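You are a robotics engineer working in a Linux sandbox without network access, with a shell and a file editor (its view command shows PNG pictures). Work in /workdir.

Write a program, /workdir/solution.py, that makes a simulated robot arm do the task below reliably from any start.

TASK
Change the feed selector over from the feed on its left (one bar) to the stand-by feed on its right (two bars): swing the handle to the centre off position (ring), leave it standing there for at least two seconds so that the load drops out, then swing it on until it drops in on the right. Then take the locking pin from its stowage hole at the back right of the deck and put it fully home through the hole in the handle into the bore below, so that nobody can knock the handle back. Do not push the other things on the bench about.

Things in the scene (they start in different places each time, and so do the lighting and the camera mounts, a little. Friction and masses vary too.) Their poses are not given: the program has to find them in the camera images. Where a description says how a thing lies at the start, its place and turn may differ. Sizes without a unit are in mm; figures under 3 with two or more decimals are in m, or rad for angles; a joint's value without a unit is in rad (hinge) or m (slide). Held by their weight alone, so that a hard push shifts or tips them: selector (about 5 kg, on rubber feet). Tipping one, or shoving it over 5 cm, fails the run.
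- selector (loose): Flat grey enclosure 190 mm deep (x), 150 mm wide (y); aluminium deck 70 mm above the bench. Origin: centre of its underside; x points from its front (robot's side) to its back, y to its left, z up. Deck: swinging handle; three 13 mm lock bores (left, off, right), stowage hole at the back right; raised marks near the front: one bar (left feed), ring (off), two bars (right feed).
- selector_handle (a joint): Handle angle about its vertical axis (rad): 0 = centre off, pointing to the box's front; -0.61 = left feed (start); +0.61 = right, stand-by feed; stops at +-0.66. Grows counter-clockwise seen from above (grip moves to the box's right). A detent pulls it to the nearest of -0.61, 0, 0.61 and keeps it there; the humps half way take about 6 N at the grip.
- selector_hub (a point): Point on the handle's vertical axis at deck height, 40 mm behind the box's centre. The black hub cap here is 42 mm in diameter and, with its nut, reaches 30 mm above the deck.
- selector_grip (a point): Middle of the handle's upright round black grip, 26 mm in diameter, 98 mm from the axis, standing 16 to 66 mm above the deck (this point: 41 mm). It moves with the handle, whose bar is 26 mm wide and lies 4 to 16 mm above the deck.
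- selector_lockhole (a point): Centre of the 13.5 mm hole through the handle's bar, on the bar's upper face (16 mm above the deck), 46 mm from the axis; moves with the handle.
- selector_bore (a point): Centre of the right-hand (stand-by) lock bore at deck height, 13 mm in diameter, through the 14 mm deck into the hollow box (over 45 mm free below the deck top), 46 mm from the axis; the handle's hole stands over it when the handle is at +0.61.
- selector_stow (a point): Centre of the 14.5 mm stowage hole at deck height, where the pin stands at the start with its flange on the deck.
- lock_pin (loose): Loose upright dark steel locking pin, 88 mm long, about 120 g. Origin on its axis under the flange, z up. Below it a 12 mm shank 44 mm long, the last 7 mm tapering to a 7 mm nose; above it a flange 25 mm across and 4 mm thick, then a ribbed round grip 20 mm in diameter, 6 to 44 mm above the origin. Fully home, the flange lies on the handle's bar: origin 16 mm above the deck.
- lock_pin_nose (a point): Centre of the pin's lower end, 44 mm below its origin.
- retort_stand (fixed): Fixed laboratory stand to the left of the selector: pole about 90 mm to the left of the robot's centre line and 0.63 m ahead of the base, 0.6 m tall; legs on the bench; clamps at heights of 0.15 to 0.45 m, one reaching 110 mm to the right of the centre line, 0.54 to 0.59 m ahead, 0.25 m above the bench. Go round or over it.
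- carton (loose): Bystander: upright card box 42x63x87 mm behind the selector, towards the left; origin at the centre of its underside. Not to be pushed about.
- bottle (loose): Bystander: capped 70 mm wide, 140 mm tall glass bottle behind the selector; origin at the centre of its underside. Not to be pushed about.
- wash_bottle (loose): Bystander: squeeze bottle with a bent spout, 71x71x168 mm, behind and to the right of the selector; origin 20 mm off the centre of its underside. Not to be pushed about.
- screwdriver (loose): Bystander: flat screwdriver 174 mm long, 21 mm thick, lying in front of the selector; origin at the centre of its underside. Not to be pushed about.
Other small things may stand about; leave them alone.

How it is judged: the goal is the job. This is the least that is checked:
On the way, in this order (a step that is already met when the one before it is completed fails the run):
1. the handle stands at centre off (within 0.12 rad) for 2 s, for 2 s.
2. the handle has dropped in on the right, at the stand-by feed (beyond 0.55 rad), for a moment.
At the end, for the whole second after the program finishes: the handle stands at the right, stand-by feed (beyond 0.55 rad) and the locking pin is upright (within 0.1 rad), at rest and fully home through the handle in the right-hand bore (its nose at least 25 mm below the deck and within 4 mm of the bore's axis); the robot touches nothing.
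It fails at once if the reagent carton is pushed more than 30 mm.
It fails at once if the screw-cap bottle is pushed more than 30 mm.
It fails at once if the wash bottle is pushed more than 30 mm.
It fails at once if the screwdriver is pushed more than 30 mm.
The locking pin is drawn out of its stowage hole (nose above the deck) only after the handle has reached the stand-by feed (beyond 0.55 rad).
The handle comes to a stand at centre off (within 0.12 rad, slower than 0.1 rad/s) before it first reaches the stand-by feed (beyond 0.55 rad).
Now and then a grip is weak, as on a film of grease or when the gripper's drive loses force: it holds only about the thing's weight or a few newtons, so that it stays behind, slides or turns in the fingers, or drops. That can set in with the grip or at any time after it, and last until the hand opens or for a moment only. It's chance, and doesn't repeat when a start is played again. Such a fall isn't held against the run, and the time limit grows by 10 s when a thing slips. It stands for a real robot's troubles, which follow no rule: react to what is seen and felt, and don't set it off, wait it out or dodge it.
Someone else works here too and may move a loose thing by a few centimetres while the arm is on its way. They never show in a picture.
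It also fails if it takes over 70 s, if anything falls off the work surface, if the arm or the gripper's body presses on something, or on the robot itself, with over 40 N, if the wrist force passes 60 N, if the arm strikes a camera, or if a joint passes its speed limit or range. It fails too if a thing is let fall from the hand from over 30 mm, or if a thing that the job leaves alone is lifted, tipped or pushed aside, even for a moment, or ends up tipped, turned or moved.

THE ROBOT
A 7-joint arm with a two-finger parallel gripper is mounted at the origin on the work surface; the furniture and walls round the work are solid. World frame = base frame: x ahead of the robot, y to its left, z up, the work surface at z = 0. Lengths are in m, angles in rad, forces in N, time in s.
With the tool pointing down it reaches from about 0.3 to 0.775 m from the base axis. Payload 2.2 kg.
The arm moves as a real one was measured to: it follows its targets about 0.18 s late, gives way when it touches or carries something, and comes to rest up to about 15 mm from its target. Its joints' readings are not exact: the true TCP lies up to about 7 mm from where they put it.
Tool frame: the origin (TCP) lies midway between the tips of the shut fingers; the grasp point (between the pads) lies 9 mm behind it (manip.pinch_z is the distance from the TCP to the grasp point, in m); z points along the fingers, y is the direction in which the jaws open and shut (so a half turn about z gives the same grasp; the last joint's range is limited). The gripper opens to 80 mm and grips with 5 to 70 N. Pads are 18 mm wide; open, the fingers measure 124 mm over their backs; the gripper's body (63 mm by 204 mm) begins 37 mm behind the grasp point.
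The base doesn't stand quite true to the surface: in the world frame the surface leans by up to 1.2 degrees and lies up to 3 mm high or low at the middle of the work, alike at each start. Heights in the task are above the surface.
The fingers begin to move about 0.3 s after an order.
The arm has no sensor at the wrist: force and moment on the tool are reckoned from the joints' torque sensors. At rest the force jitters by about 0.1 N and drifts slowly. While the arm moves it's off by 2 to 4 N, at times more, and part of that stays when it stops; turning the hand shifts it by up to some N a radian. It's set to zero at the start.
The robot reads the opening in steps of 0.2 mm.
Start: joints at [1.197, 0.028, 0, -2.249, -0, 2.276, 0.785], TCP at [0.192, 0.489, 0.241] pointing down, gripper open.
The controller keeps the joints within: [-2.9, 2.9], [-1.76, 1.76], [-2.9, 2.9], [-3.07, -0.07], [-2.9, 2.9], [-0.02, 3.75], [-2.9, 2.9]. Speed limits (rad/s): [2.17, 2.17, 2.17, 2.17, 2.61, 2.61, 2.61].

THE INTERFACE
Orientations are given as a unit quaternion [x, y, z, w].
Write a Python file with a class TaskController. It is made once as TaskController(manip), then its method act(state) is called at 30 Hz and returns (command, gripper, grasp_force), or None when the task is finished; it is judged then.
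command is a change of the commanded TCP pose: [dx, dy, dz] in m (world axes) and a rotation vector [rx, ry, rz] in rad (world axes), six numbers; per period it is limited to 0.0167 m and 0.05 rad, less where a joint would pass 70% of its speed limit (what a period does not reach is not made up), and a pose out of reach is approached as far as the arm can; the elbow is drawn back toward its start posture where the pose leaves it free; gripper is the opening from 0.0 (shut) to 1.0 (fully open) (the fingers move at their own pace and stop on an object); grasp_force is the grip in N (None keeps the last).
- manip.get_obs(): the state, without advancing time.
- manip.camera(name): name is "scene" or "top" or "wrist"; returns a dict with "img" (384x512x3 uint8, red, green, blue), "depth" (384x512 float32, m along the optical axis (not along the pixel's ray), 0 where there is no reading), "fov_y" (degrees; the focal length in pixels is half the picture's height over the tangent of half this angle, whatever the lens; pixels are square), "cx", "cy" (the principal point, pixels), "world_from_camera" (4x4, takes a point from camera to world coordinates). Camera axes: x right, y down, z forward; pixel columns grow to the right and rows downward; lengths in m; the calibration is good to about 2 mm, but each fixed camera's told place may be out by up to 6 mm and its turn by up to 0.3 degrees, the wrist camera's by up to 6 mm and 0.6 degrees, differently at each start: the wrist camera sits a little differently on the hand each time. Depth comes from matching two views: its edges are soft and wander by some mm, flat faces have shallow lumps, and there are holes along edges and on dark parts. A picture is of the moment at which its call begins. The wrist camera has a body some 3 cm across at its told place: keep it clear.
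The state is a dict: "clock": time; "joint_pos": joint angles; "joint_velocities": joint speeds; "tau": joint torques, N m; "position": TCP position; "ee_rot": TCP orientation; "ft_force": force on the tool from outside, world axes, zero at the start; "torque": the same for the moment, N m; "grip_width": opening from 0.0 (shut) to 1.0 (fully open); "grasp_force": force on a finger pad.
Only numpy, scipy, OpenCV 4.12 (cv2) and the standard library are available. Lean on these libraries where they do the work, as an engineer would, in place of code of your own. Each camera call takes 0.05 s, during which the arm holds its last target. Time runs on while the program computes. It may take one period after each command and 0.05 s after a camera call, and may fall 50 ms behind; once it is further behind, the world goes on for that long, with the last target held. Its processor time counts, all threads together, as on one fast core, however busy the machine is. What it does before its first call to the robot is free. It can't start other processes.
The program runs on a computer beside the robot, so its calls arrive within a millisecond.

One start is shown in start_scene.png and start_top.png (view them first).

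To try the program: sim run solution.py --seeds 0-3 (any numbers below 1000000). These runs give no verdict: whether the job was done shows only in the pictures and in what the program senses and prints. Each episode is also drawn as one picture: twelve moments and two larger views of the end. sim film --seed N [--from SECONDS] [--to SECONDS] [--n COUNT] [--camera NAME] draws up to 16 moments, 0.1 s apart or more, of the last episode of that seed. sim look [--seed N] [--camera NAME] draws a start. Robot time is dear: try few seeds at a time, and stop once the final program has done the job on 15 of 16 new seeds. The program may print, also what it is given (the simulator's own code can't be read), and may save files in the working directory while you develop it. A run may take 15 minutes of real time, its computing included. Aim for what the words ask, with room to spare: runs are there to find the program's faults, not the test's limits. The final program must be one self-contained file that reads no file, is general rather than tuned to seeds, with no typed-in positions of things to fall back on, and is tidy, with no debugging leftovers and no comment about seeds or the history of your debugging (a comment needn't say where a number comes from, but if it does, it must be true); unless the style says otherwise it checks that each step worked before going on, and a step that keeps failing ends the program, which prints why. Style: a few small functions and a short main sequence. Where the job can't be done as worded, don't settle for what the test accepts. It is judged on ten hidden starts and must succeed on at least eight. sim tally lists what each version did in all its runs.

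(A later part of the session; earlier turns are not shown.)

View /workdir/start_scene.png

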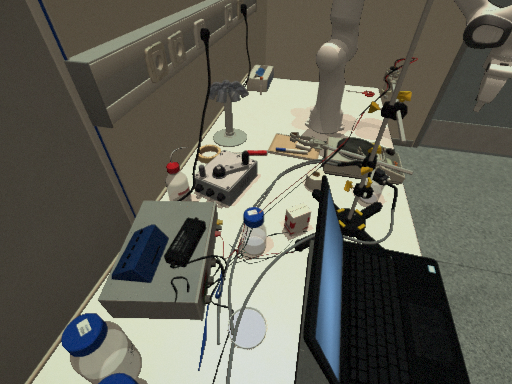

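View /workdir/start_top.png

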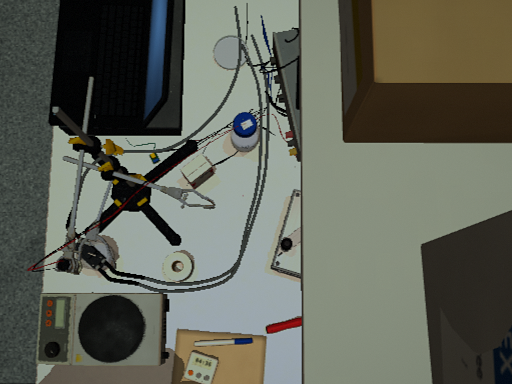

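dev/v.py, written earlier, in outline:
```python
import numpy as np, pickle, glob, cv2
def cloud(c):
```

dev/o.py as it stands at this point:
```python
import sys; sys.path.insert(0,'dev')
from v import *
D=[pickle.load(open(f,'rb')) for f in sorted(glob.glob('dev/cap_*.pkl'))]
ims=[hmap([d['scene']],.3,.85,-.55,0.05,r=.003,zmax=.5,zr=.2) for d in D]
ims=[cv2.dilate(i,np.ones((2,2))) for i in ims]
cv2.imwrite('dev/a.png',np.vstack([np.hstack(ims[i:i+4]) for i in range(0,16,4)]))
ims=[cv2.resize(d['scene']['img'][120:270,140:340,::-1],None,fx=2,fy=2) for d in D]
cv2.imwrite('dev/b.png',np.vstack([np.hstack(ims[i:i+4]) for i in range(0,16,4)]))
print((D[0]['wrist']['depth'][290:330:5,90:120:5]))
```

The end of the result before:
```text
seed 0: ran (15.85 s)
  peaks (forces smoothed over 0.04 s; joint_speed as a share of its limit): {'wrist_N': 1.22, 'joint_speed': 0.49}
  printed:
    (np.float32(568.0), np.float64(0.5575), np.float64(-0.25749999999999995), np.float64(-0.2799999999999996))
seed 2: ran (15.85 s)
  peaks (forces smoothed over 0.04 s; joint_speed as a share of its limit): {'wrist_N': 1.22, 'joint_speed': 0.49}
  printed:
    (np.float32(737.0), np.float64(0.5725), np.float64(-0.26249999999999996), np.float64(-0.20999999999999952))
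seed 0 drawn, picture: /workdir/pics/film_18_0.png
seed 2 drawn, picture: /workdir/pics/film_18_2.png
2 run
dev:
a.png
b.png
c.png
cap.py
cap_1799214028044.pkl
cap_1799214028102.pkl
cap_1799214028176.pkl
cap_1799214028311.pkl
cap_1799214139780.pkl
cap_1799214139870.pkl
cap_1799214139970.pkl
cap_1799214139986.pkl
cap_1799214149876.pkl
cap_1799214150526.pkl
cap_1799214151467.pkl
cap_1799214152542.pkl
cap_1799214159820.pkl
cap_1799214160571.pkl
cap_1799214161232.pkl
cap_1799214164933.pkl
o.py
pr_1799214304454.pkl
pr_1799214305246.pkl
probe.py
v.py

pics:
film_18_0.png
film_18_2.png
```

```bash
cd /workdir; cat > dev/o.py <<'E'
import sys; sys.path.insert(0,'dev')
from v import *
from scipy.spatial.transform import Rotation as Rot
np.set_printoptions(precision=2,suppress=True,linewidth=200)
D=[pickle.load(open(f,'rb')) for f in sorted(glob.glob('dev/pr_*.pkl'))]
rows=[]
for log,pics in D:
    rows.append(np.hstack([p['wrist']['img'][...,::-1] for p in pics]))
    z=[]
    for p in pics:
        P,ok=cloud(p['wrist']);a=cv2.applyColorMap(np.clip(P[...,2]/.15*255,0,255).astype(np.uint8),cv2.COLORMAP_TURBO);a[~ok]=0;z.append(a)
    rows.append(np.hstack(z))
cv2.imwrite('dev/a.png',np.vstack(rows))
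for l in D[0][0][::4]:
    print('%.2f'%l['clock'],l['cp']*1000,(l['position']-l['cp'])*1000,np.degrees((Rot.from_quat(l['ee_rot'])*Rot.from_quat(l['cq']).inv()).as_rotvec()),l['ft_force'],l['joint_pos'])
E
python3 dev/o.py
```

View /workdir/dev/a.png

View /workdir/pics/film_18_0.png

```text
0.00 [191.61 488.51 241.99] [0.23 0.59 0.04] [ 0.08 -0.03 -0.  ] [0. 0. 0.] [ 1.2   0.03  0.   -2.25 -0.    2.28  0.79]
0.18 [186.56 475.63 241.14] [ 5.29 13.48  0.9 ] [ 0.08 -0.03  0.  ] [0.08 0.02 0.2 ] [ 1.2   0.03  0.   -2.25 -0.    2.28  0.79]
0.32 [176.43 449.82 239.43] [14.86 37.87  1.5 ] [-0.07  0.03 -0.  ] [-0.79 -0.32  0.97] [ 1.2   0.03  0.   -2.25 -0.    2.28  0.79]
0.45 [163.26 416.24 237.21] [23.18 59.07 -0.74] [-0.86  0.34 -0.  ] [-0.93  1.1  -1.55] [ 1.2   0.    0.   -2.29 -0.    2.28  0.79]
0.58 [149.08 380.08 234.82] [27.72 70.67 -1.49] [-1.61  0.63 -0.  ] [-1.41  2.62 -2.51] [ 1.2  -0.06  0.   -2.37  0.    2.28  0.79]
0.72 [135.91 346.5  232.6 ] [28.13 71.71 -0.03] [-2.    0.78 -0.  ] [ 0.45  2.85 -3.36] [ 1.2  -0.15  0.   -2.48 -0.    2.29  0.79]
0.85 [125.78 320.69 230.89] [24.33 62.02  1.65] [-2.17  0.85  0.  ] [ 1.21  0.24 -0.5 ] [ 1.2  -0.27  0.   -2.6  -0.    2.29  0.79]
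0.98 [120.73 307.81 230.04] [16.83 42.89  1.93] [-1.93  0.76 -0.  ] [ 0.69  1.18 -1.05] [ 1.2  -0.38  0.   -2.7   0.    2.29  0.79]
1.12 [123.37 306.07 230.  ] [ 5.05 21.3   0.93] [-1.44  0.57  0.69] [-1.31  0.3  -2.6 ] [ 1.2  -0.47  0.   -2.78  0.    2.29  0.79]
1.25 [135.4  300.95 230.  ] [-11.22  14.8    0.6 ] [-0.99  0.43  3.59] [-0.77 -0.91 -0.09] [ 1.2  -0.52 -0.   -2.82  0.    2.29  0.79]
1.38 [155.29 291.18 230.  ] [-26.91  18.98   0.43] [-0.77  0.55  7.1 ] [-1.49  2.52 -2.76] [ 1.18 -0.53 -0.01 -2.84 -0.    2.29  0.79]
1.52 [181.09 275.87 230.  ] [-38.03  27.39   0.17] [-0.58  0.91 10.1 ] [-1.67  1.35  0.54] [ 1.14 -0.53 -0.02 -2.84 -0.    2.29  0.81]
1.65 [210.51 254.14 230.  ] [-43.91  36.84   0.06] [-0.42  1.07 12.7 ] [ 1.91  2.48 -3.47] [ 1.09 -0.53 -0.04 -2.84 -0.02  2.29  0.84]
1.78 [241.01 225.42 230.  ] [-45.55  46.95  -0.21] [-0.31  1.14 14.87] [0.16 0.82 1.17] [ 1.01 -0.53 -0.07 -2.84 -0.04  2.29  0.88]
1.92 [269.99 189.75 230.  ] [-43.32  57.19  -0.68] [-0.2   1.19 16.6 ] [ 3.12  0.89 -1.39] [ 0.92 -0.53 -0.11 -2.84 -0.06  2.29  0.93]
2.05 [295.01 147.88 230.  ] [-37.41  66.47  -1.39] [-0.1   1.24 17.87] [ 4.54 -1.72 -0.96] [ 0.82 -0.53 -0.14 -2.84 -0.08  2.29  0.98]
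2.18 [314.07 101.29 230.  ] [-28.36  73.67  -2.36] [-0.    1.29 18.69] [ 4.7  -2.16  0.03] [ 0.71 -0.53 -0.18 -2.84 -0.11  2.29  1.04]
2.32 [325.87  52.03 230.  ] [-17.15  77.9   -3.49] [ 0.1   1.34 19.05] [ 5.49 -4.33 -1.36] [ 0.6  -0.53 -0.22 -2.84 -0.14  2.29  1.1 ]
2.45 [329.99   2.49 230.  ] [-4.92 78.65 -4.25] [ 0.24  1.3  18.95] [ 5.89 -4.55 -0.93] [ 0.48 -0.53 -0.26 -2.84 -0.16  2.29  1.17]
2.58 [326.93 -44.94 230.  ] [ 6.97 75.74 -4.59] [ 0.38  1.15 18.39] [ 7.94 -5.57 -1.43] [ 0.36 -0.54 -0.29 -2.84 -0.19  2.29  1.23]
2.72 [318.02 -88.11 230.  ] [17.14 69.41 -4.7 ] [ 0.49  0.95 17.36] [ 5.07 -7.12 -2.04] [ 0.24 -0.54 -0.33 -2.84 -0.22  2.29  1.3 ]
2.85 [ 305.26 -125.38  230.  ] [24.47 60.32 -4.71] [ 0.54  0.73 15.88] [  5.62 -11.64  -1.35] [ 0.13 -0.55 -0.36 -2.84 -0.24  2.29  1.35]
2.98 [ 291.   -155.63  230.  ] [28.06 49.35 -4.69] [ 0.56  0.56 13.93] [  3.95 -11.29  -1.68] [ 0.03 -0.55 -0.38 -2.84 -0.26  2.29  1.41]
3.12 [ 277.71 -178.26  230.  ] [27.5  37.42 -4.59] [ 0.58  0.49 11.53] [  3.98 -12.58  -1.65] [-0.07 -0.56 -0.4  -2.84 -0.27  2.29  1.45]
3.25 [ 267.71 -192.95  230.  ] [23.26 25.09 -4.32] [0.59 0.43 8.66] [  3.53 -13.68  -0.2 ] [-0.14 -0.56 -0.42 -2.84 -0.28  2.28  1.49]
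3.38 [ 262.92 -199.43  230.  ] [16.01 12.47 -3.94] [0.59 0.39 5.33] [  3.7  -13.43  -0.28] [-0.21 -0.57 -0.42 -2.84 -0.29  2.28  1.52]
3.52 [ 267.   -200.55  230.  ] [ 4.13  2.46 -3.59] [0.59 0.34 2.58] [  1.3  -13.17  -1.23] [-0.25 -0.57 -0.42 -2.84 -0.29  2.28  1.53]
3.65 [ 284.54 -203.99  230.  ] [-16.23   2.1   -3.57] [0.59 0.33 2.54] [  1.89 -14.94  -2.93] [-0.26 -0.57 -0.42 -2.84 -0.29  2.28  1.54]
3.78 [ 312.78 -209.53  230.  ] [-41.23   7.45  -1.77] [0.2  0.1  3.67] [  0.83 -14.46  -1.58] [-0.26 -0.56 -0.41 -2.83 -0.29  2.29  1.56]
3.92 [ 348.65 -216.56  230.  ] [-62.28  11.88   3.07] [-0.18 -0.8   4.56] [ -0.55 -12.43  -1.34] [-0.26 -0.53 -0.39 -2.8  -0.25  2.3   1.58]
4.05 [ 389.11 -224.49  230.  ] [-75.89  14.74   7.84] [-0.23 -1.48  5.17] [ -0.41 -12.97  -1.81] [-0.24 -0.45 -0.37 -2.74 -0.2   2.33  1.61]
4.18 [ 431.1  -232.72  230.  ] [-82.21  15.89  10.74] [-0.25 -1.61  5.52] [ -0.75 -14.34  -1.67] [-0.23 -0.33 -0.34 -2.64 -0.14  2.34  1.64]
4.32 [ 471.55 -240.65  230.  ] [-81.68  15.71  11.38] [-0.35 -1.45  5.58] [ -1.83 -13.51  -1.49] [-0.22 -0.21 -0.31 -2.51 -0.08  2.34  1.68]
4.45 [ 507.43 -247.68  230.  ] [-74.28  14.09   9.83] [-0.7  -1.52  5.34] [  0.46 -16.11  -1.34] [-0.21 -0.08 -0.28 -2.39 -0.03  2.34  1.72]
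4.58 [ 535.66 -253.22  230.  ] [-62.7   12.17   6.81] [-0.87 -1.25  4.75] [ -0.38 -15.59  -0.06] [-0.21  0.04 -0.26 -2.26  0.01  2.32  1.77]
4.72 [ 553.2  -256.66  230.  ] [-46.19   9.86   4.04] [-0.95 -0.85  3.81] [  0.01 -15.5    0.01] [-0.21  0.14 -0.25 -2.13  0.03  2.29  1.81]
4.85 [ 557.5 -257.5  230. ] [-24.75   6.76   1.68] [-1.04 -0.48  2.53] [ -0.16 -16.43  -1.28] [-0.21  0.21 -0.24 -2.04  0.05  2.26  1.84]
4.98 [ 557.5 -257.5  230. ] [-10.15   4.07  -0.62] [-1.14 -0.13  1.7 ] [ -1.01 -16.64  -1.09] [-0.22  0.26 -0.22 -1.98  0.05  2.24  1.86]
5.12 [ 557.5 -257.5  230. ] [-5.44  2.15 -1.85] [-1.1   0.06  1.34] [ -1.56 -15.88  -0.58] [-0.23  0.28 -0.22 -1.96  0.05  2.23  1.87]
5.25 [ 557.5 -257.5  230. ] [-4.73  0.96 -1.23] [-0.97  0.05  1.14] [ -2.35 -16.72  -0.06] [-0.24  0.28 -0.21 -1.95  0.05  2.23  1.87]
5.38 [ 557.5 -257.5  230. ] [-4.44  0.5  -0.65] [-0.84 -0.02  1.03] [ -1.57 -14.99  -0.32] [-0.25  0.28 -0.2  -1.95  0.05  2.23  1.87]
5.52 [ 557.5 -257.5  230. ] [-4.15  0.75 -0.65] [-0.71 -0.07  0.97] [ -1.33 -16.21  -1.01] [-0.26  0.28 -0.19 -1.95  0.05  2.23  1.87]
5.65 [ 557.5 -257.5  230. ] [-3.92  1.18 -0.82] [-0.58 -0.12  0.93] [ -1.91 -15.83  -1.11] [-0.26  0.28 -0.18 -1.95  0.05  2.23  1.87]
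5.78 [ 557.5 -257.5  230. ] [-3.72  1.5  -0.95] [-0.46 -0.17  0.88] [ -1.16 -16.    -1.12] [-0.27  0.28 -0.17 -1.95  0.05  2.23  1.87]
5.92 [ 557.5 -257.5  230. ] [-3.55  1.71 -1.04] [-0.35 -0.22  0.84] [ -0.74 -16.27  -1.32] [-0.28  0.28 -0.16 -1.95  0.05  2.23  1.87]
6.05 [ 557.5 -257.5  229.7] [-3.39  1.9  -0.81] [-0.25 -0.26  0.8 ] [ -1.11 -15.55  -1.36] [-0.29  0.28 -0.16 -1.95  0.05  2.23  1.88]
6.28 [ 557.5  -257.5   223.27] [-3.23  2.09  5.51] [-0.11 -0.32  0.75] [ -0.59 -15.23  -2.35] [-0.29  0.28 -0.15 -1.95  0.05  2.23  1.88]
6.42 [ 557.5  -257.5   211.02] [-3.28  2.39 16.75] [-0.   -0.26  0.73] [ -1.09 -15.66  -0.77] [-0.3   0.28 -0.14 -1.95  0.05  2.23  1.88]
6.55 [ 557.5  -257.5   196.26] [-3.87  2.73 25.53] [0.22 0.15 0.72] [ -1.74 -15.28  -0.02] [-0.31  0.29 -0.13 -1.95  0.05  2.23  1.88]
6.68 [ 557.5  -257.5   182.34] [-2.74  2.03 27.64] [0.26 0.39 0.72] [ -1.19 -13.88  -0.68] [-0.31  0.31 -0.13 -1.95  0.05  2.25  1.88]
6.82 [ 557.5  -257.5   172.58] [-0.97  0.96 22.08] [0.22 0.56 0.73] [ -1.86 -15.34  -1.37] [-0.32  0.34 -0.12 -1.95  0.05  2.27  1.88]
6.95 [ 557.5 -257.5  170. ] [ 0.24  0.29 10.44] [0.19 0.7  0.75] [ -1.98 -16.28  -0.02] [-0.32  0.37 -0.11 -1.95  0.05  2.3   1.88]
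7.08 [ 557.5 -257.5  170. ] [0.85 0.   1.99] [0.22 0.77 0.74] [ -1.28 -15.02  -1.21] [-0.33  0.38 -0.11 -1.95  0.05  2.31  1.88]
7.22 [ 557.5 -257.5  170. ] [1.11 0.04 0.41] [0.29 0.73 0.7 ] [ -1.05 -13.75   0.45] [-0.33  0.39 -0.1  -1.95  0.05  2.32  1.88]
7.35 [ 557.5 -257.5  170. ] [1.32 0.07 0.4 ] [0.35 0.65 0.67] [ -0.67 -14.8   -0.51] [-0.34  0.39 -0.1  -1.95  0.05  2.32  1.88]
7.48 [ 557.5 -257.5  170. ] [1.44 0.2  0.35] [0.43 0.6  0.63] [  0.06 -15.38  -1.02] [-0.34  0.39 -0.09 -1.95  0.05  2.32  1.88]
7.62 [ 557.5 -257.5  170. ] [1.52 0.36 0.27] [0.5  0.57 0.59] [  0.62 -14.58  -0.85] [-0.35  0.39 -0.09 -1.95  0.05  2.32  1.88]
7.75 [ 557.5 -257.5  170. ] [1.6  0.53 0.21] [0.57 0.53 0.56] [  0.87 -14.24  -1.34] [-0.35  0.39 -0.09 -1.95  0.05  2.32  1.88]
7.88 [ 557.5 -257.5  170. ] [1.67 0.67 0.15] [0.64 0.5  0.53] [  0.97 -14.39  -0.88] [-0.35  0.39 -0.08 -1.95  0.05  2.32  1.88]
8.12 [ 559.5 -257.5  170. ] [-0.22  0.85  0.08] [0.74 0.45 0.48] [  1.21 -14.18  -0.91] [-0.36  0.39 -0.08 -1.95  0.05  2.32  1.88]
8.25 [ 559.5 -257.5  170. ] [-0.05  1.17  0.06] [0.78 0.43 0.46] [  0.16 -15.11  -0.23] [-0.36  0.39 -0.08 -1.95  0.05  2.32  1.88]
8.38 [ 559.5 -257.5  170. ] [0.24 1.74 0.03] [0.81 0.41 0.46] [ -0.49 -15.35   0.28] [-0.36  0.39 -0.07 -1.95  0.05  2.32  1.88]
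8.52 [ 559.5 -257.5  170. ] [ 0.33  1.92 -0.01] [0.81 0.41 0.46] [ -0.38 -15.49   0.21] [-0.36  0.39 -0.07 -1.95  0.05  2.32  1.88]
8.65 [ 559.5 -257.5  170. ] [ 0.3   1.85 -0.04] [0.81 0.41 0.46] [ -0.45 -15.57   0.24] [-0.37  0.39 -0.07 -1.95  0.05  2.32  1.88]
8.78 [ 560.98 -257.5   170.  ] [-1.22  1.77 -0.07] [0.81 0.41 0.46] [ -0.31 -15.43   0.14] [-0.37  0.39 -0.07 -1.95  0.05  2.32  1.89]
8.92 [ 561.5 -257.5  170. ] [-1.67  1.9  -0.1 ] [0.82 0.41 0.45] [ -0.53 -15.58   0.2 ] [-0.37  0.39 -0.06 -1.95  0.05  2.32  1.89]
9.05 [ 561.5 -257.5  170. ] [-1.41  2.4  -0.12] [0.82 0.4  0.46] [ -1.71 -16.62  -0.4 ] [-0.37  0.39 -0.06 -1.95  0.04  2.32  1.89]
9.18 [ 561.5 -257.5  170. ] [-1.28  2.67 -0.14] [0.82 0.4  0.47] [ -1.7  -16.55   0.07] [-0.38  0.39 -0.06 -1.95  0.04  2.32  1.89]
9.32 [ 561.5 -257.5  170. ] [-1.29  2.65 -0.16] [0.82 0.4  0.46] [ -1.61 -16.53   0.22] [-0.38  0.39 -0.06 -1.95  0.04  2.32  1.89]
9.45 [ 560.98 -257.5   170.  ] [-0.81  2.56 -0.18] [0.82 0.4  0.46] [ -1.58 -16.52  -0.19] [-0.38  0.39 -0.05 -1.95  0.04  2.32  1.89]
9.58 [ 559.5 -257.5  170. ] [ 0.63  2.47 -0.2 ] [0.82 0.41 0.46] [ -1.67 -16.56  -0.07] [-0.38  0.39 -0.05 -1.95  0.04  2.32  1.89]
9.72 [ 559.5 -257.5  170. ] [ 0.41  2.02 -0.22] [0.81 0.41 0.45] [ -1.52 -17.59  -0.49] [-0.38  0.39 -0.05 -1.95  0.04  2.32  1.89]
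9.85 [ 559.5 -257.5  170. ] [ 0.26  1.7  -0.24] [0.81 0.41 0.44] [ -0.85 -17.54   0.28] [-0.39  0.39 -0.05 -1.95  0.04  2.32  1.89]
9.98 [ 559.5 -257.5  170. ] [ 0.24  1.67 -0.26] [0.82 0.41 0.45] [ -1.1  -17.93   0.39] [-0.39  0.39 -0.05 -1.95  0.04  2.32  1.89]
10.12 [ 559.5 -257.5  170. ] [ 0.27  1.75 -0.27] [0.82 0.42 0.45] [ -1.02 -17.39   0.54] [-0.39  0.39 -0.05 -1.95  0.04  2.32  1.89]
10.25 [ 559.5 -255.5  170. ] [ 0.3  -0.17 -0.28] [0.82 0.42 0.45] [ -1.09 -17.56   0.58] [-0.39  0.39 -0.04 -1.95  0.04  2.32  1.89]
10.38 [ 559.5 -255.5  170. ] [ 0.64  0.6  -0.31] [0.82 0.42 0.45] [ -1.39 -17.1    0.48] [-0.39  0.39 -0.04 -1.95  0.04  2.32  1.89]
10.52 [ 559.5 -255.5  170. ] [ 1.04  1.48 -0.31] [0.82 0.42 0.46] [ -1.18 -15.49  -0.48] [-0.39  0.39 -0.04 -1.95  0.03  2.32  1.9 ]
10.65 [ 559.5 -255.5  170. ] [ 1.12  1.68 -0.32] [0.82 0.43 0.46] [ -1.01 -15.83  -0.  ] [-0.39  0.39 -0.04 -1.95  0.03  2.32  1.9 ]
10.78 [ 559.5 -255.5  170. ] [ 1.05  1.54 -0.33] [0.82 0.43 0.45] [ -1.35 -15.66   0.42] [-0.39  0.39 -0.04 -1.95  0.03  2.32  1.9 ]
10.92 [ 559.5 -253.5  170. ] [ 0.99 -0.59 -0.34] [0.82 0.43 0.45] [ -1.32 -15.37   0.45] [-0.39  0.39 -0.04 -1.95  0.03  2.32  1.9 ]
11.05 [ 559.5 -253.5  170. ] [ 1.22 -0.08 -0.35] [0.83 0.43 0.44] [ -1.06 -15.79  -0.16] [-0.39  0.39 -0.04 -1.95  0.03  2.32  1.9 ]
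11.18 [ 559.5 -253.5  170. ] [ 1.66  0.9  -0.36] [0.83 0.43 0.46] [ -2.04 -16.29  -1.62] [-0.39  0.39 -0.03 -1.95  0.03  2.32  1.9 ]
11.32 [ 559.5 -253.5  170. ] [ 1.82  1.27 -0.37] [0.83 0.43 0.46] [ -2.81 -16.54  -1.9 ] [-0.39  0.39 -0.03 -1.95  0.03  2.32  1.9 ]
11.45 [ 559.5 -253.5  170. ] [ 1.79  1.22 -0.38] [0.82 0.44 0.45] [ -2.87 -16.35  -2.03] [-0.39  0.39 -0.03 -1.95  0.03  2.32  1.9 ]
11.58 [ 559.5  -253.5   172.22] [ 1.74  1.1  -2.6 ] [0.82 0.44 0.45] [ -2.54 -16.12  -2.09] [-0.39  0.39 -0.03 -1.95  0.03  2.32  1.9 ]
11.72 [ 559.5 -253.5  173. ] [ 1.72  1.06 -3.38] [0.82 0.44 0.45] [ -2.62 -16.04  -1.96] [-0.4   0.39 -0.03 -1.95  0.03  2.32  1.9 ]
11.85 [ 559.5 -253.5  173. ] [ 1.73  1.1  -3.39] [0.82 0.44 0.45] [ -2.47 -16.15  -2.04] [-0.4   0.39 -0.03 -1.95  0.03  2.32  1.9 ]
11.98 [ 559.5 -253.5  173. ] [ 1.74  1.12 -3.4 ] [0.82 0.44 0.45] [ -2.08 -16.09  -2.06] [-0.4   0.39 -0.03 -1.95  0.03  2.32  1.9 ]
12.12 [ 559.5 -253.5  173. ] [ 1.74  1.13 -3.4 ] [0.82 0.44 0.45] [ -2.06 -16.08  -2.16] [-0.4   0.39 -0.03 -1.95  0.03  2.32  1.9 ]
12.25 [ 559.5  -253.55  172.99] [ 1.74  1.18 -3.39] [0.82 0.44 0.31] [ -2.13 -16.05  -2.12] [-0.4   0.39 -0.03 -1.95  0.03  2.32  1.9 ]
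12.38 [ 559.39 -254.76  172.84] [ 1.84  2.37 -3.25] [ 0.8   0.47 -2.74] [ -2.54 -16.15  -1.78] [-0.4   0.39 -0.03 -1.95  0.03  2.32  1.9 ]
12.52 [ 559.19 -257.25  172.53] [ 2.05  4.91 -2.97] [ 0.58  0.59 -8.5 ] [ -0.51 -15.75  -2.18] [-0.4   0.39 -0.02 -1.95  0.02  2.32  1.9 ]
12.65 [ 558.91 -260.63  172.11] [ 2.19  8.04 -2.59] [  0.36   0.69 -13.39] [  0.33 -14.82  -1.3 ] [-0.41  0.39 -0.01 -1.95  0.01  2.32  1.84]
12.78 [ 558.58 -264.5   171.62] [ 1.55  9.81 -2.12] [  0.24   0.72 -16.59] [  2.82 -13.69  -0.85] [-0.43  0.39  0.   -1.95 -0.    2.32  1.73]
12.92 [ 558.25 -268.47  171.13] [ 0.28 10.22 -1.56] [  0.17   0.74 -18.1 ] [  1.27 -15.75  -1.06] [-0.46  0.39  0.02 -1.95 -0.01  2.32  1.58]
13.05 [ 557.95 -272.15  170.67] [-1.17 10.01 -0.95] [  0.13   0.73 -17.89] [  4.36 -12.88  -0.78] [-0.48  0.39  0.04 -1.95 -0.02  2.32  1.41]
13.18 [ 557.7  -275.13  170.3 ] [-2.52  9.42 -0.34] [  0.11   0.7  -15.96] [  3.85 -12.07  -0.12] [-0.51  0.39  0.06 -1.95 -0.04  2.32  1.25]
13.32 [ 557.54 -277.03  170.06] [-3.58  8.25  0.3 ] [  0.12   0.65 -12.32] [  2.62 -11.34   0.38] [-0.53  0.39  0.08 -1.95 -0.04  2.32  1.1 ]
13.45 [ 557.5 -277.5  170. ] [-4.25  6.34  0.9 ] [ 0.15  0.56 -7.11] [ 3.31 -8.9  -0.72] [-0.54  0.39  0.09 -1.95 -0.05  2.32  0.99]
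13.58 [ 557.5 -277.5  170. ] [-4.58  5.    1.24] [ 0.19  0.5  -3.66] [  6.04 -10.92  -1.15] [-0.55  0.39  0.09 -1.94 -0.05  2.32  0.92]
13.72 [ 557.5 -277.5  170. ] [-4.57  4.83  1.32] [ 0.19  0.49 -2.37] [  6.16 -11.01  -2.01] [-0.55  0.39  0.09 -1.94 -0.05  2.32  0.9 ]
13.85 [ 557.5 -277.5  170. ] [-4.56  4.84  1.32] [ 0.19  0.49 -1.89] [  6.33 -10.07  -1.09] [-0.55  0.39  0.09 -1.94 -0.05  2.32  0.89]
13.98 [ 557.5 -277.5  170. ] [-4.56  4.84  1.33] [ 0.19  0.49 -1.7 ] [ 5.21 -9.44 -0.83] [-0.55  0.39  0.09 -1.94 -0.05  2.32  0.89]
14.12 [ 557.5 -277.5  170. ] [-4.56  4.84  1.33] [ 0.19  0.49 -1.61] [ 5.35 -9.3  -1.  ] [-0.55  0.39  0.09 -1.94 -0.05  2.32  0.89]
14.25 [ 557.5 -277.5  170. ] [-4.56  4.84  1.33] [ 0.19  0.49 -1.55] [ 5.11 -9.18 -0.82] [-0.55  0.39  0.09 -1.94 -0.05  2.32  0.89]
14.38 [ 557.5 -277.5  170. ] [-4.58  4.81  1.32] [ 0.19  0.49 -1.51] [ 5.   -9.44 -0.86] [-0.55  0.39  0.09 -1.94 -0.05  2.32  0.89]
```

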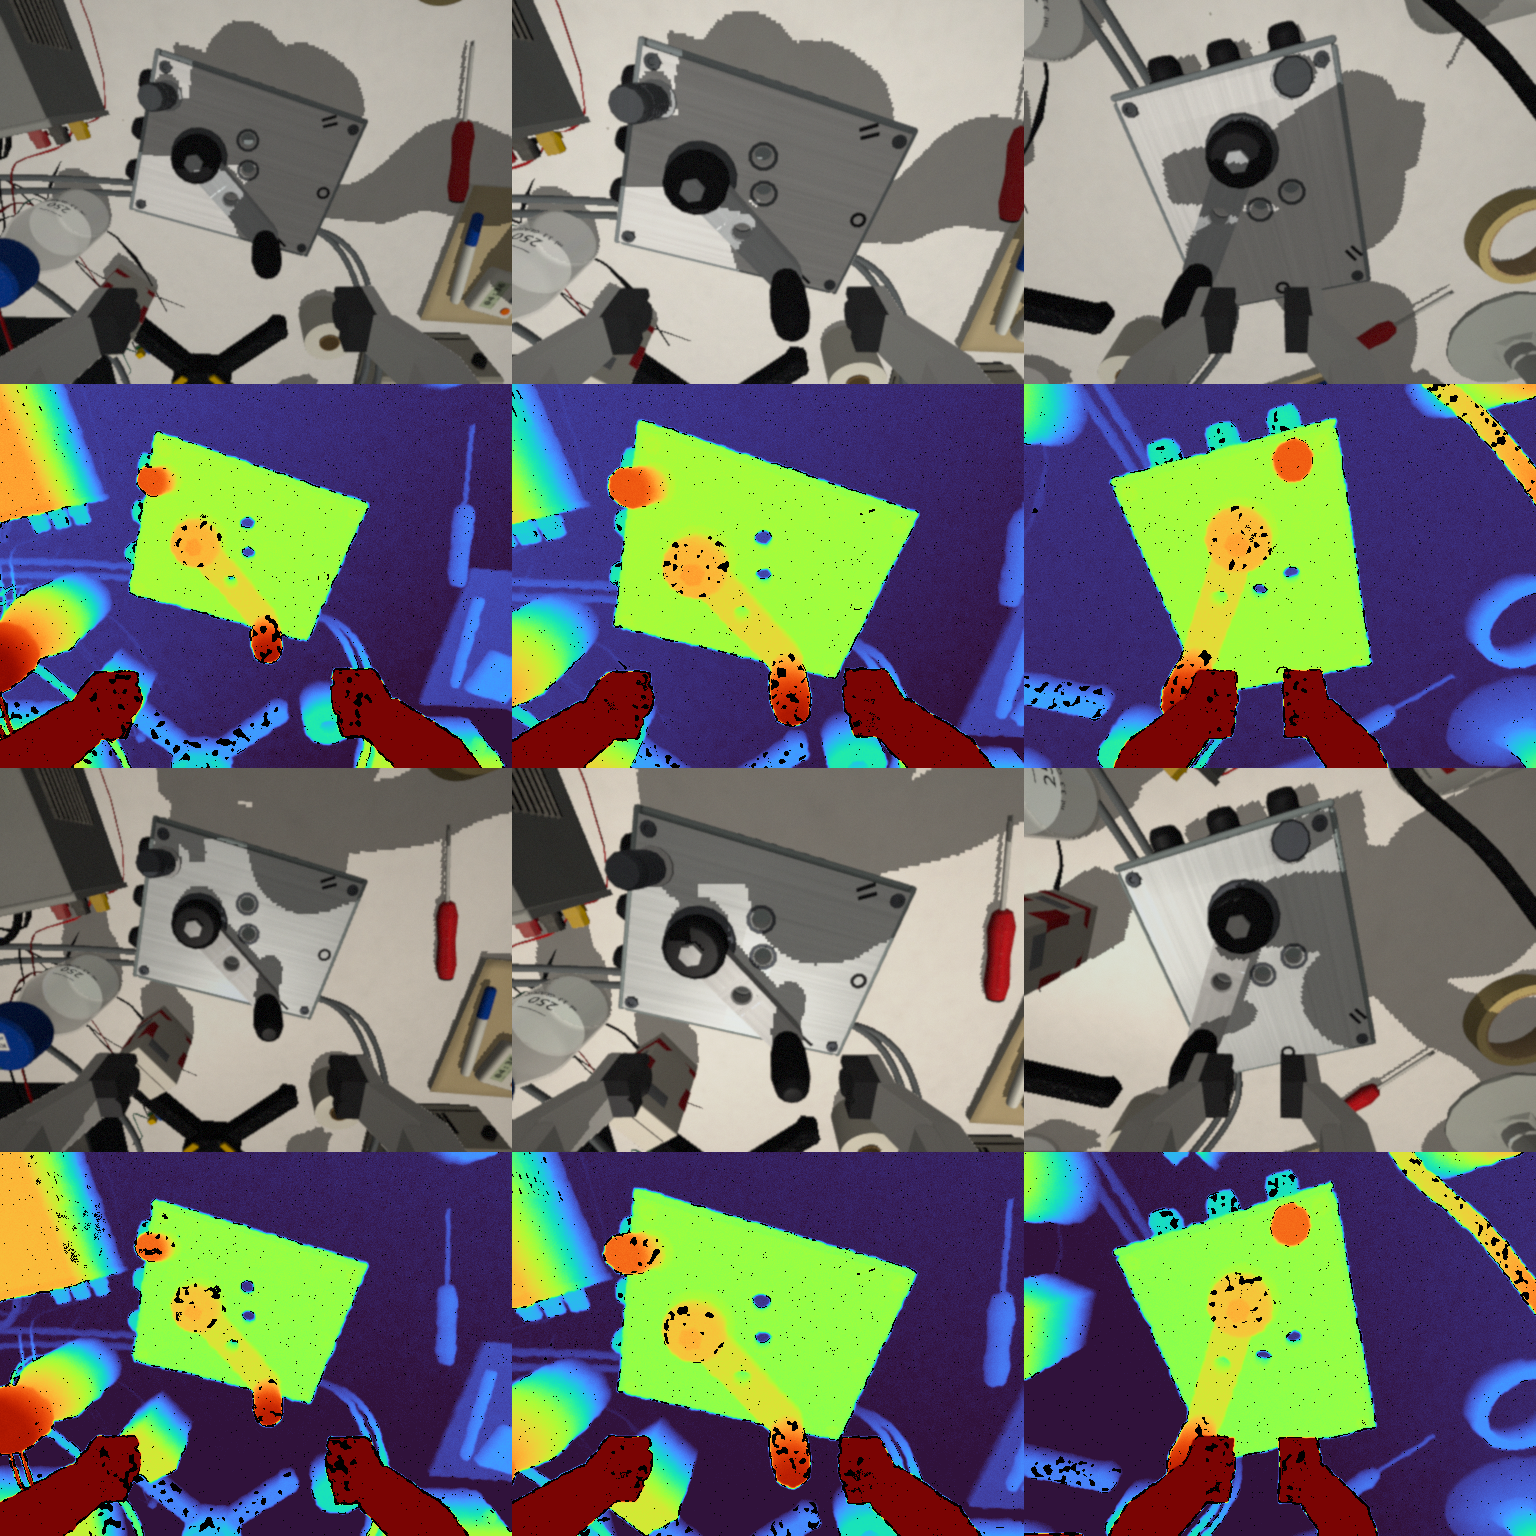

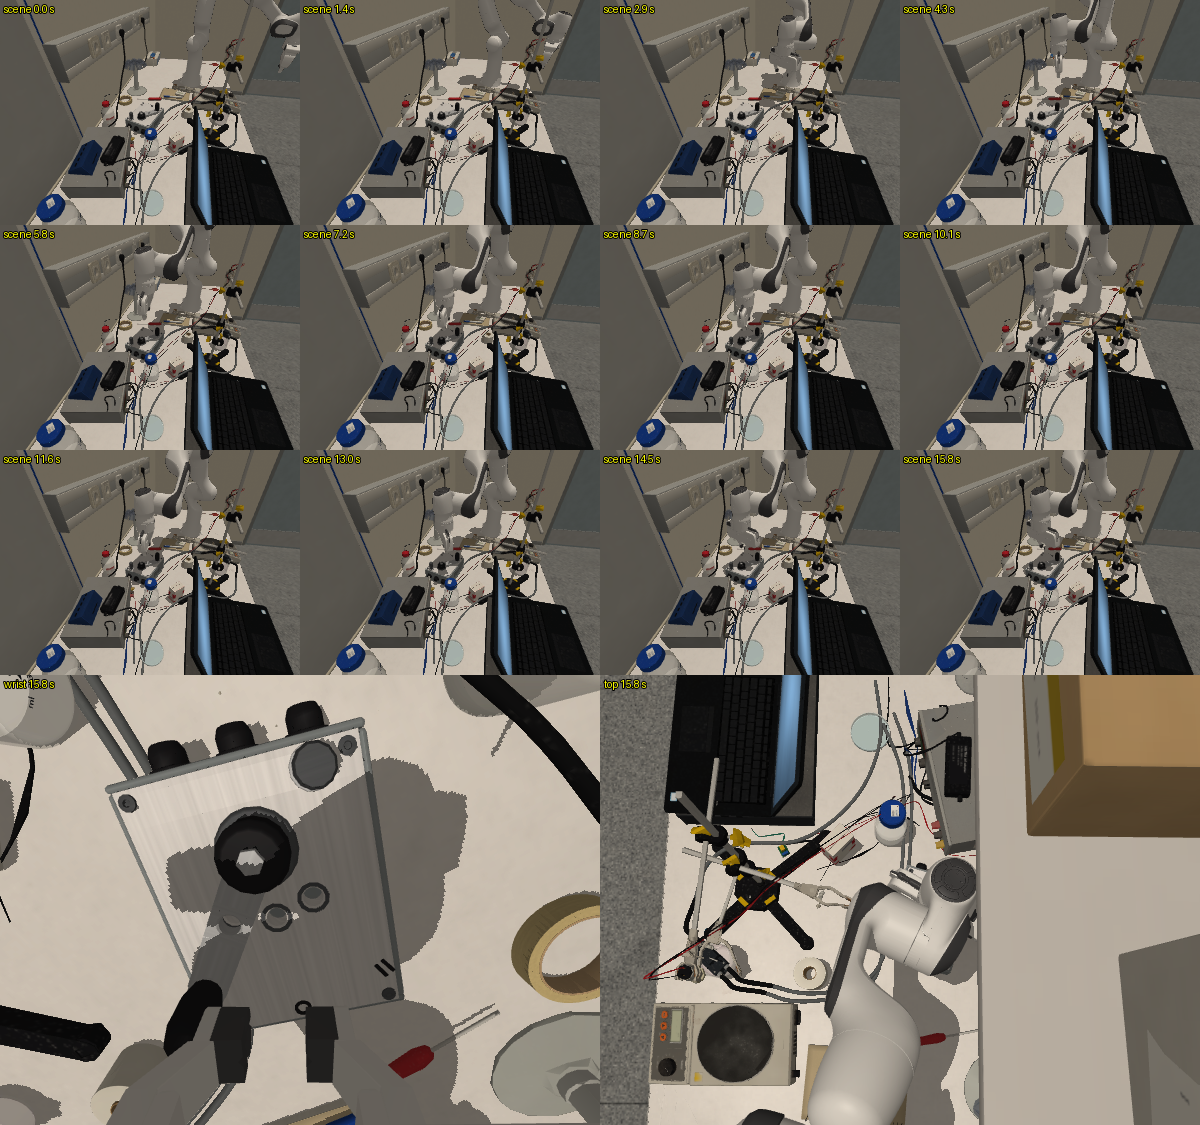

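```bash
cd /workdir; cat > dev/o.py <<'E'
import sys; sys.path.insert(0,'dev')
from v import *
from scipy.spatial.transform import Rotation as Rot
np.set_printoptions(precision=2,suppress=True,linewidth=200)
D=[pickle.load(open(f,'rb')) for f in sorted(glob.glob('dev/cap_*.pkl'))]
ims=[]
for n,d in enumerate(D):
    P,ok=cloud(d['wrist']);R=Rot.from_quat(d['st']['ee_rot']).as_matrix();T=(P-d['st']['position'])@R*1000
    if n==0: print((d['wrist']['world_from_camera'][:3,3]-d['st']['position'])@R*1000, R.T@d['wrist']['world_from_camera'][:3,:3]*100)
    m=ok&(T[...,2]<30)&(abs(T[...,0])<30);Q=T[m];C=d['wrist']['img'][m]
    if n<4:
        im=np.full((400,1400,3),(120,60,20),np.uint8)
        for q,c in zip(Q,C):
            for (a,b) in((int(450+q[1]*6),int(280+q[2]*6)),(int((1000 if q[1]<0 else 1250)+q[0]*6),int(280+q[2]*6))):
                if 0<=a<1400 and 0<=b<400: im[b:b+2,a:a+2]=np.clip(c[::-1]*1.5,0,255)
        cv2.line(im,(0,280),(1400,280),(0,255,0))
        for a in(210,690,1000,1250):cv2.line(im,(a,0),(a,400),(0,255,0))
        ims.append(im)
cv2.imwrite('dev/a.png',np.vstack(ims))
cv2.imwrite('dev/b.png',np.vstack([np.hstack([cv2.resize(np.clip(d['wrist']['img'][255:384,a:a+160,::-1]*1.6,0,255).astype(np.uint8),None,fx=4,fy=4,interpolation=0) for a in(10,290)]) for d in D[:2]]))
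E
python3 dev/o.py
```

View /workdir/dev/a.png

View /workdir/dev/b.png

```text
[ 78.83  10.43 -91.41] [[ -0.04 -93.37 -35.8 ]
 [100.    -0.03  -0.03]
 [  0.02 -35.8   93.37]]
```

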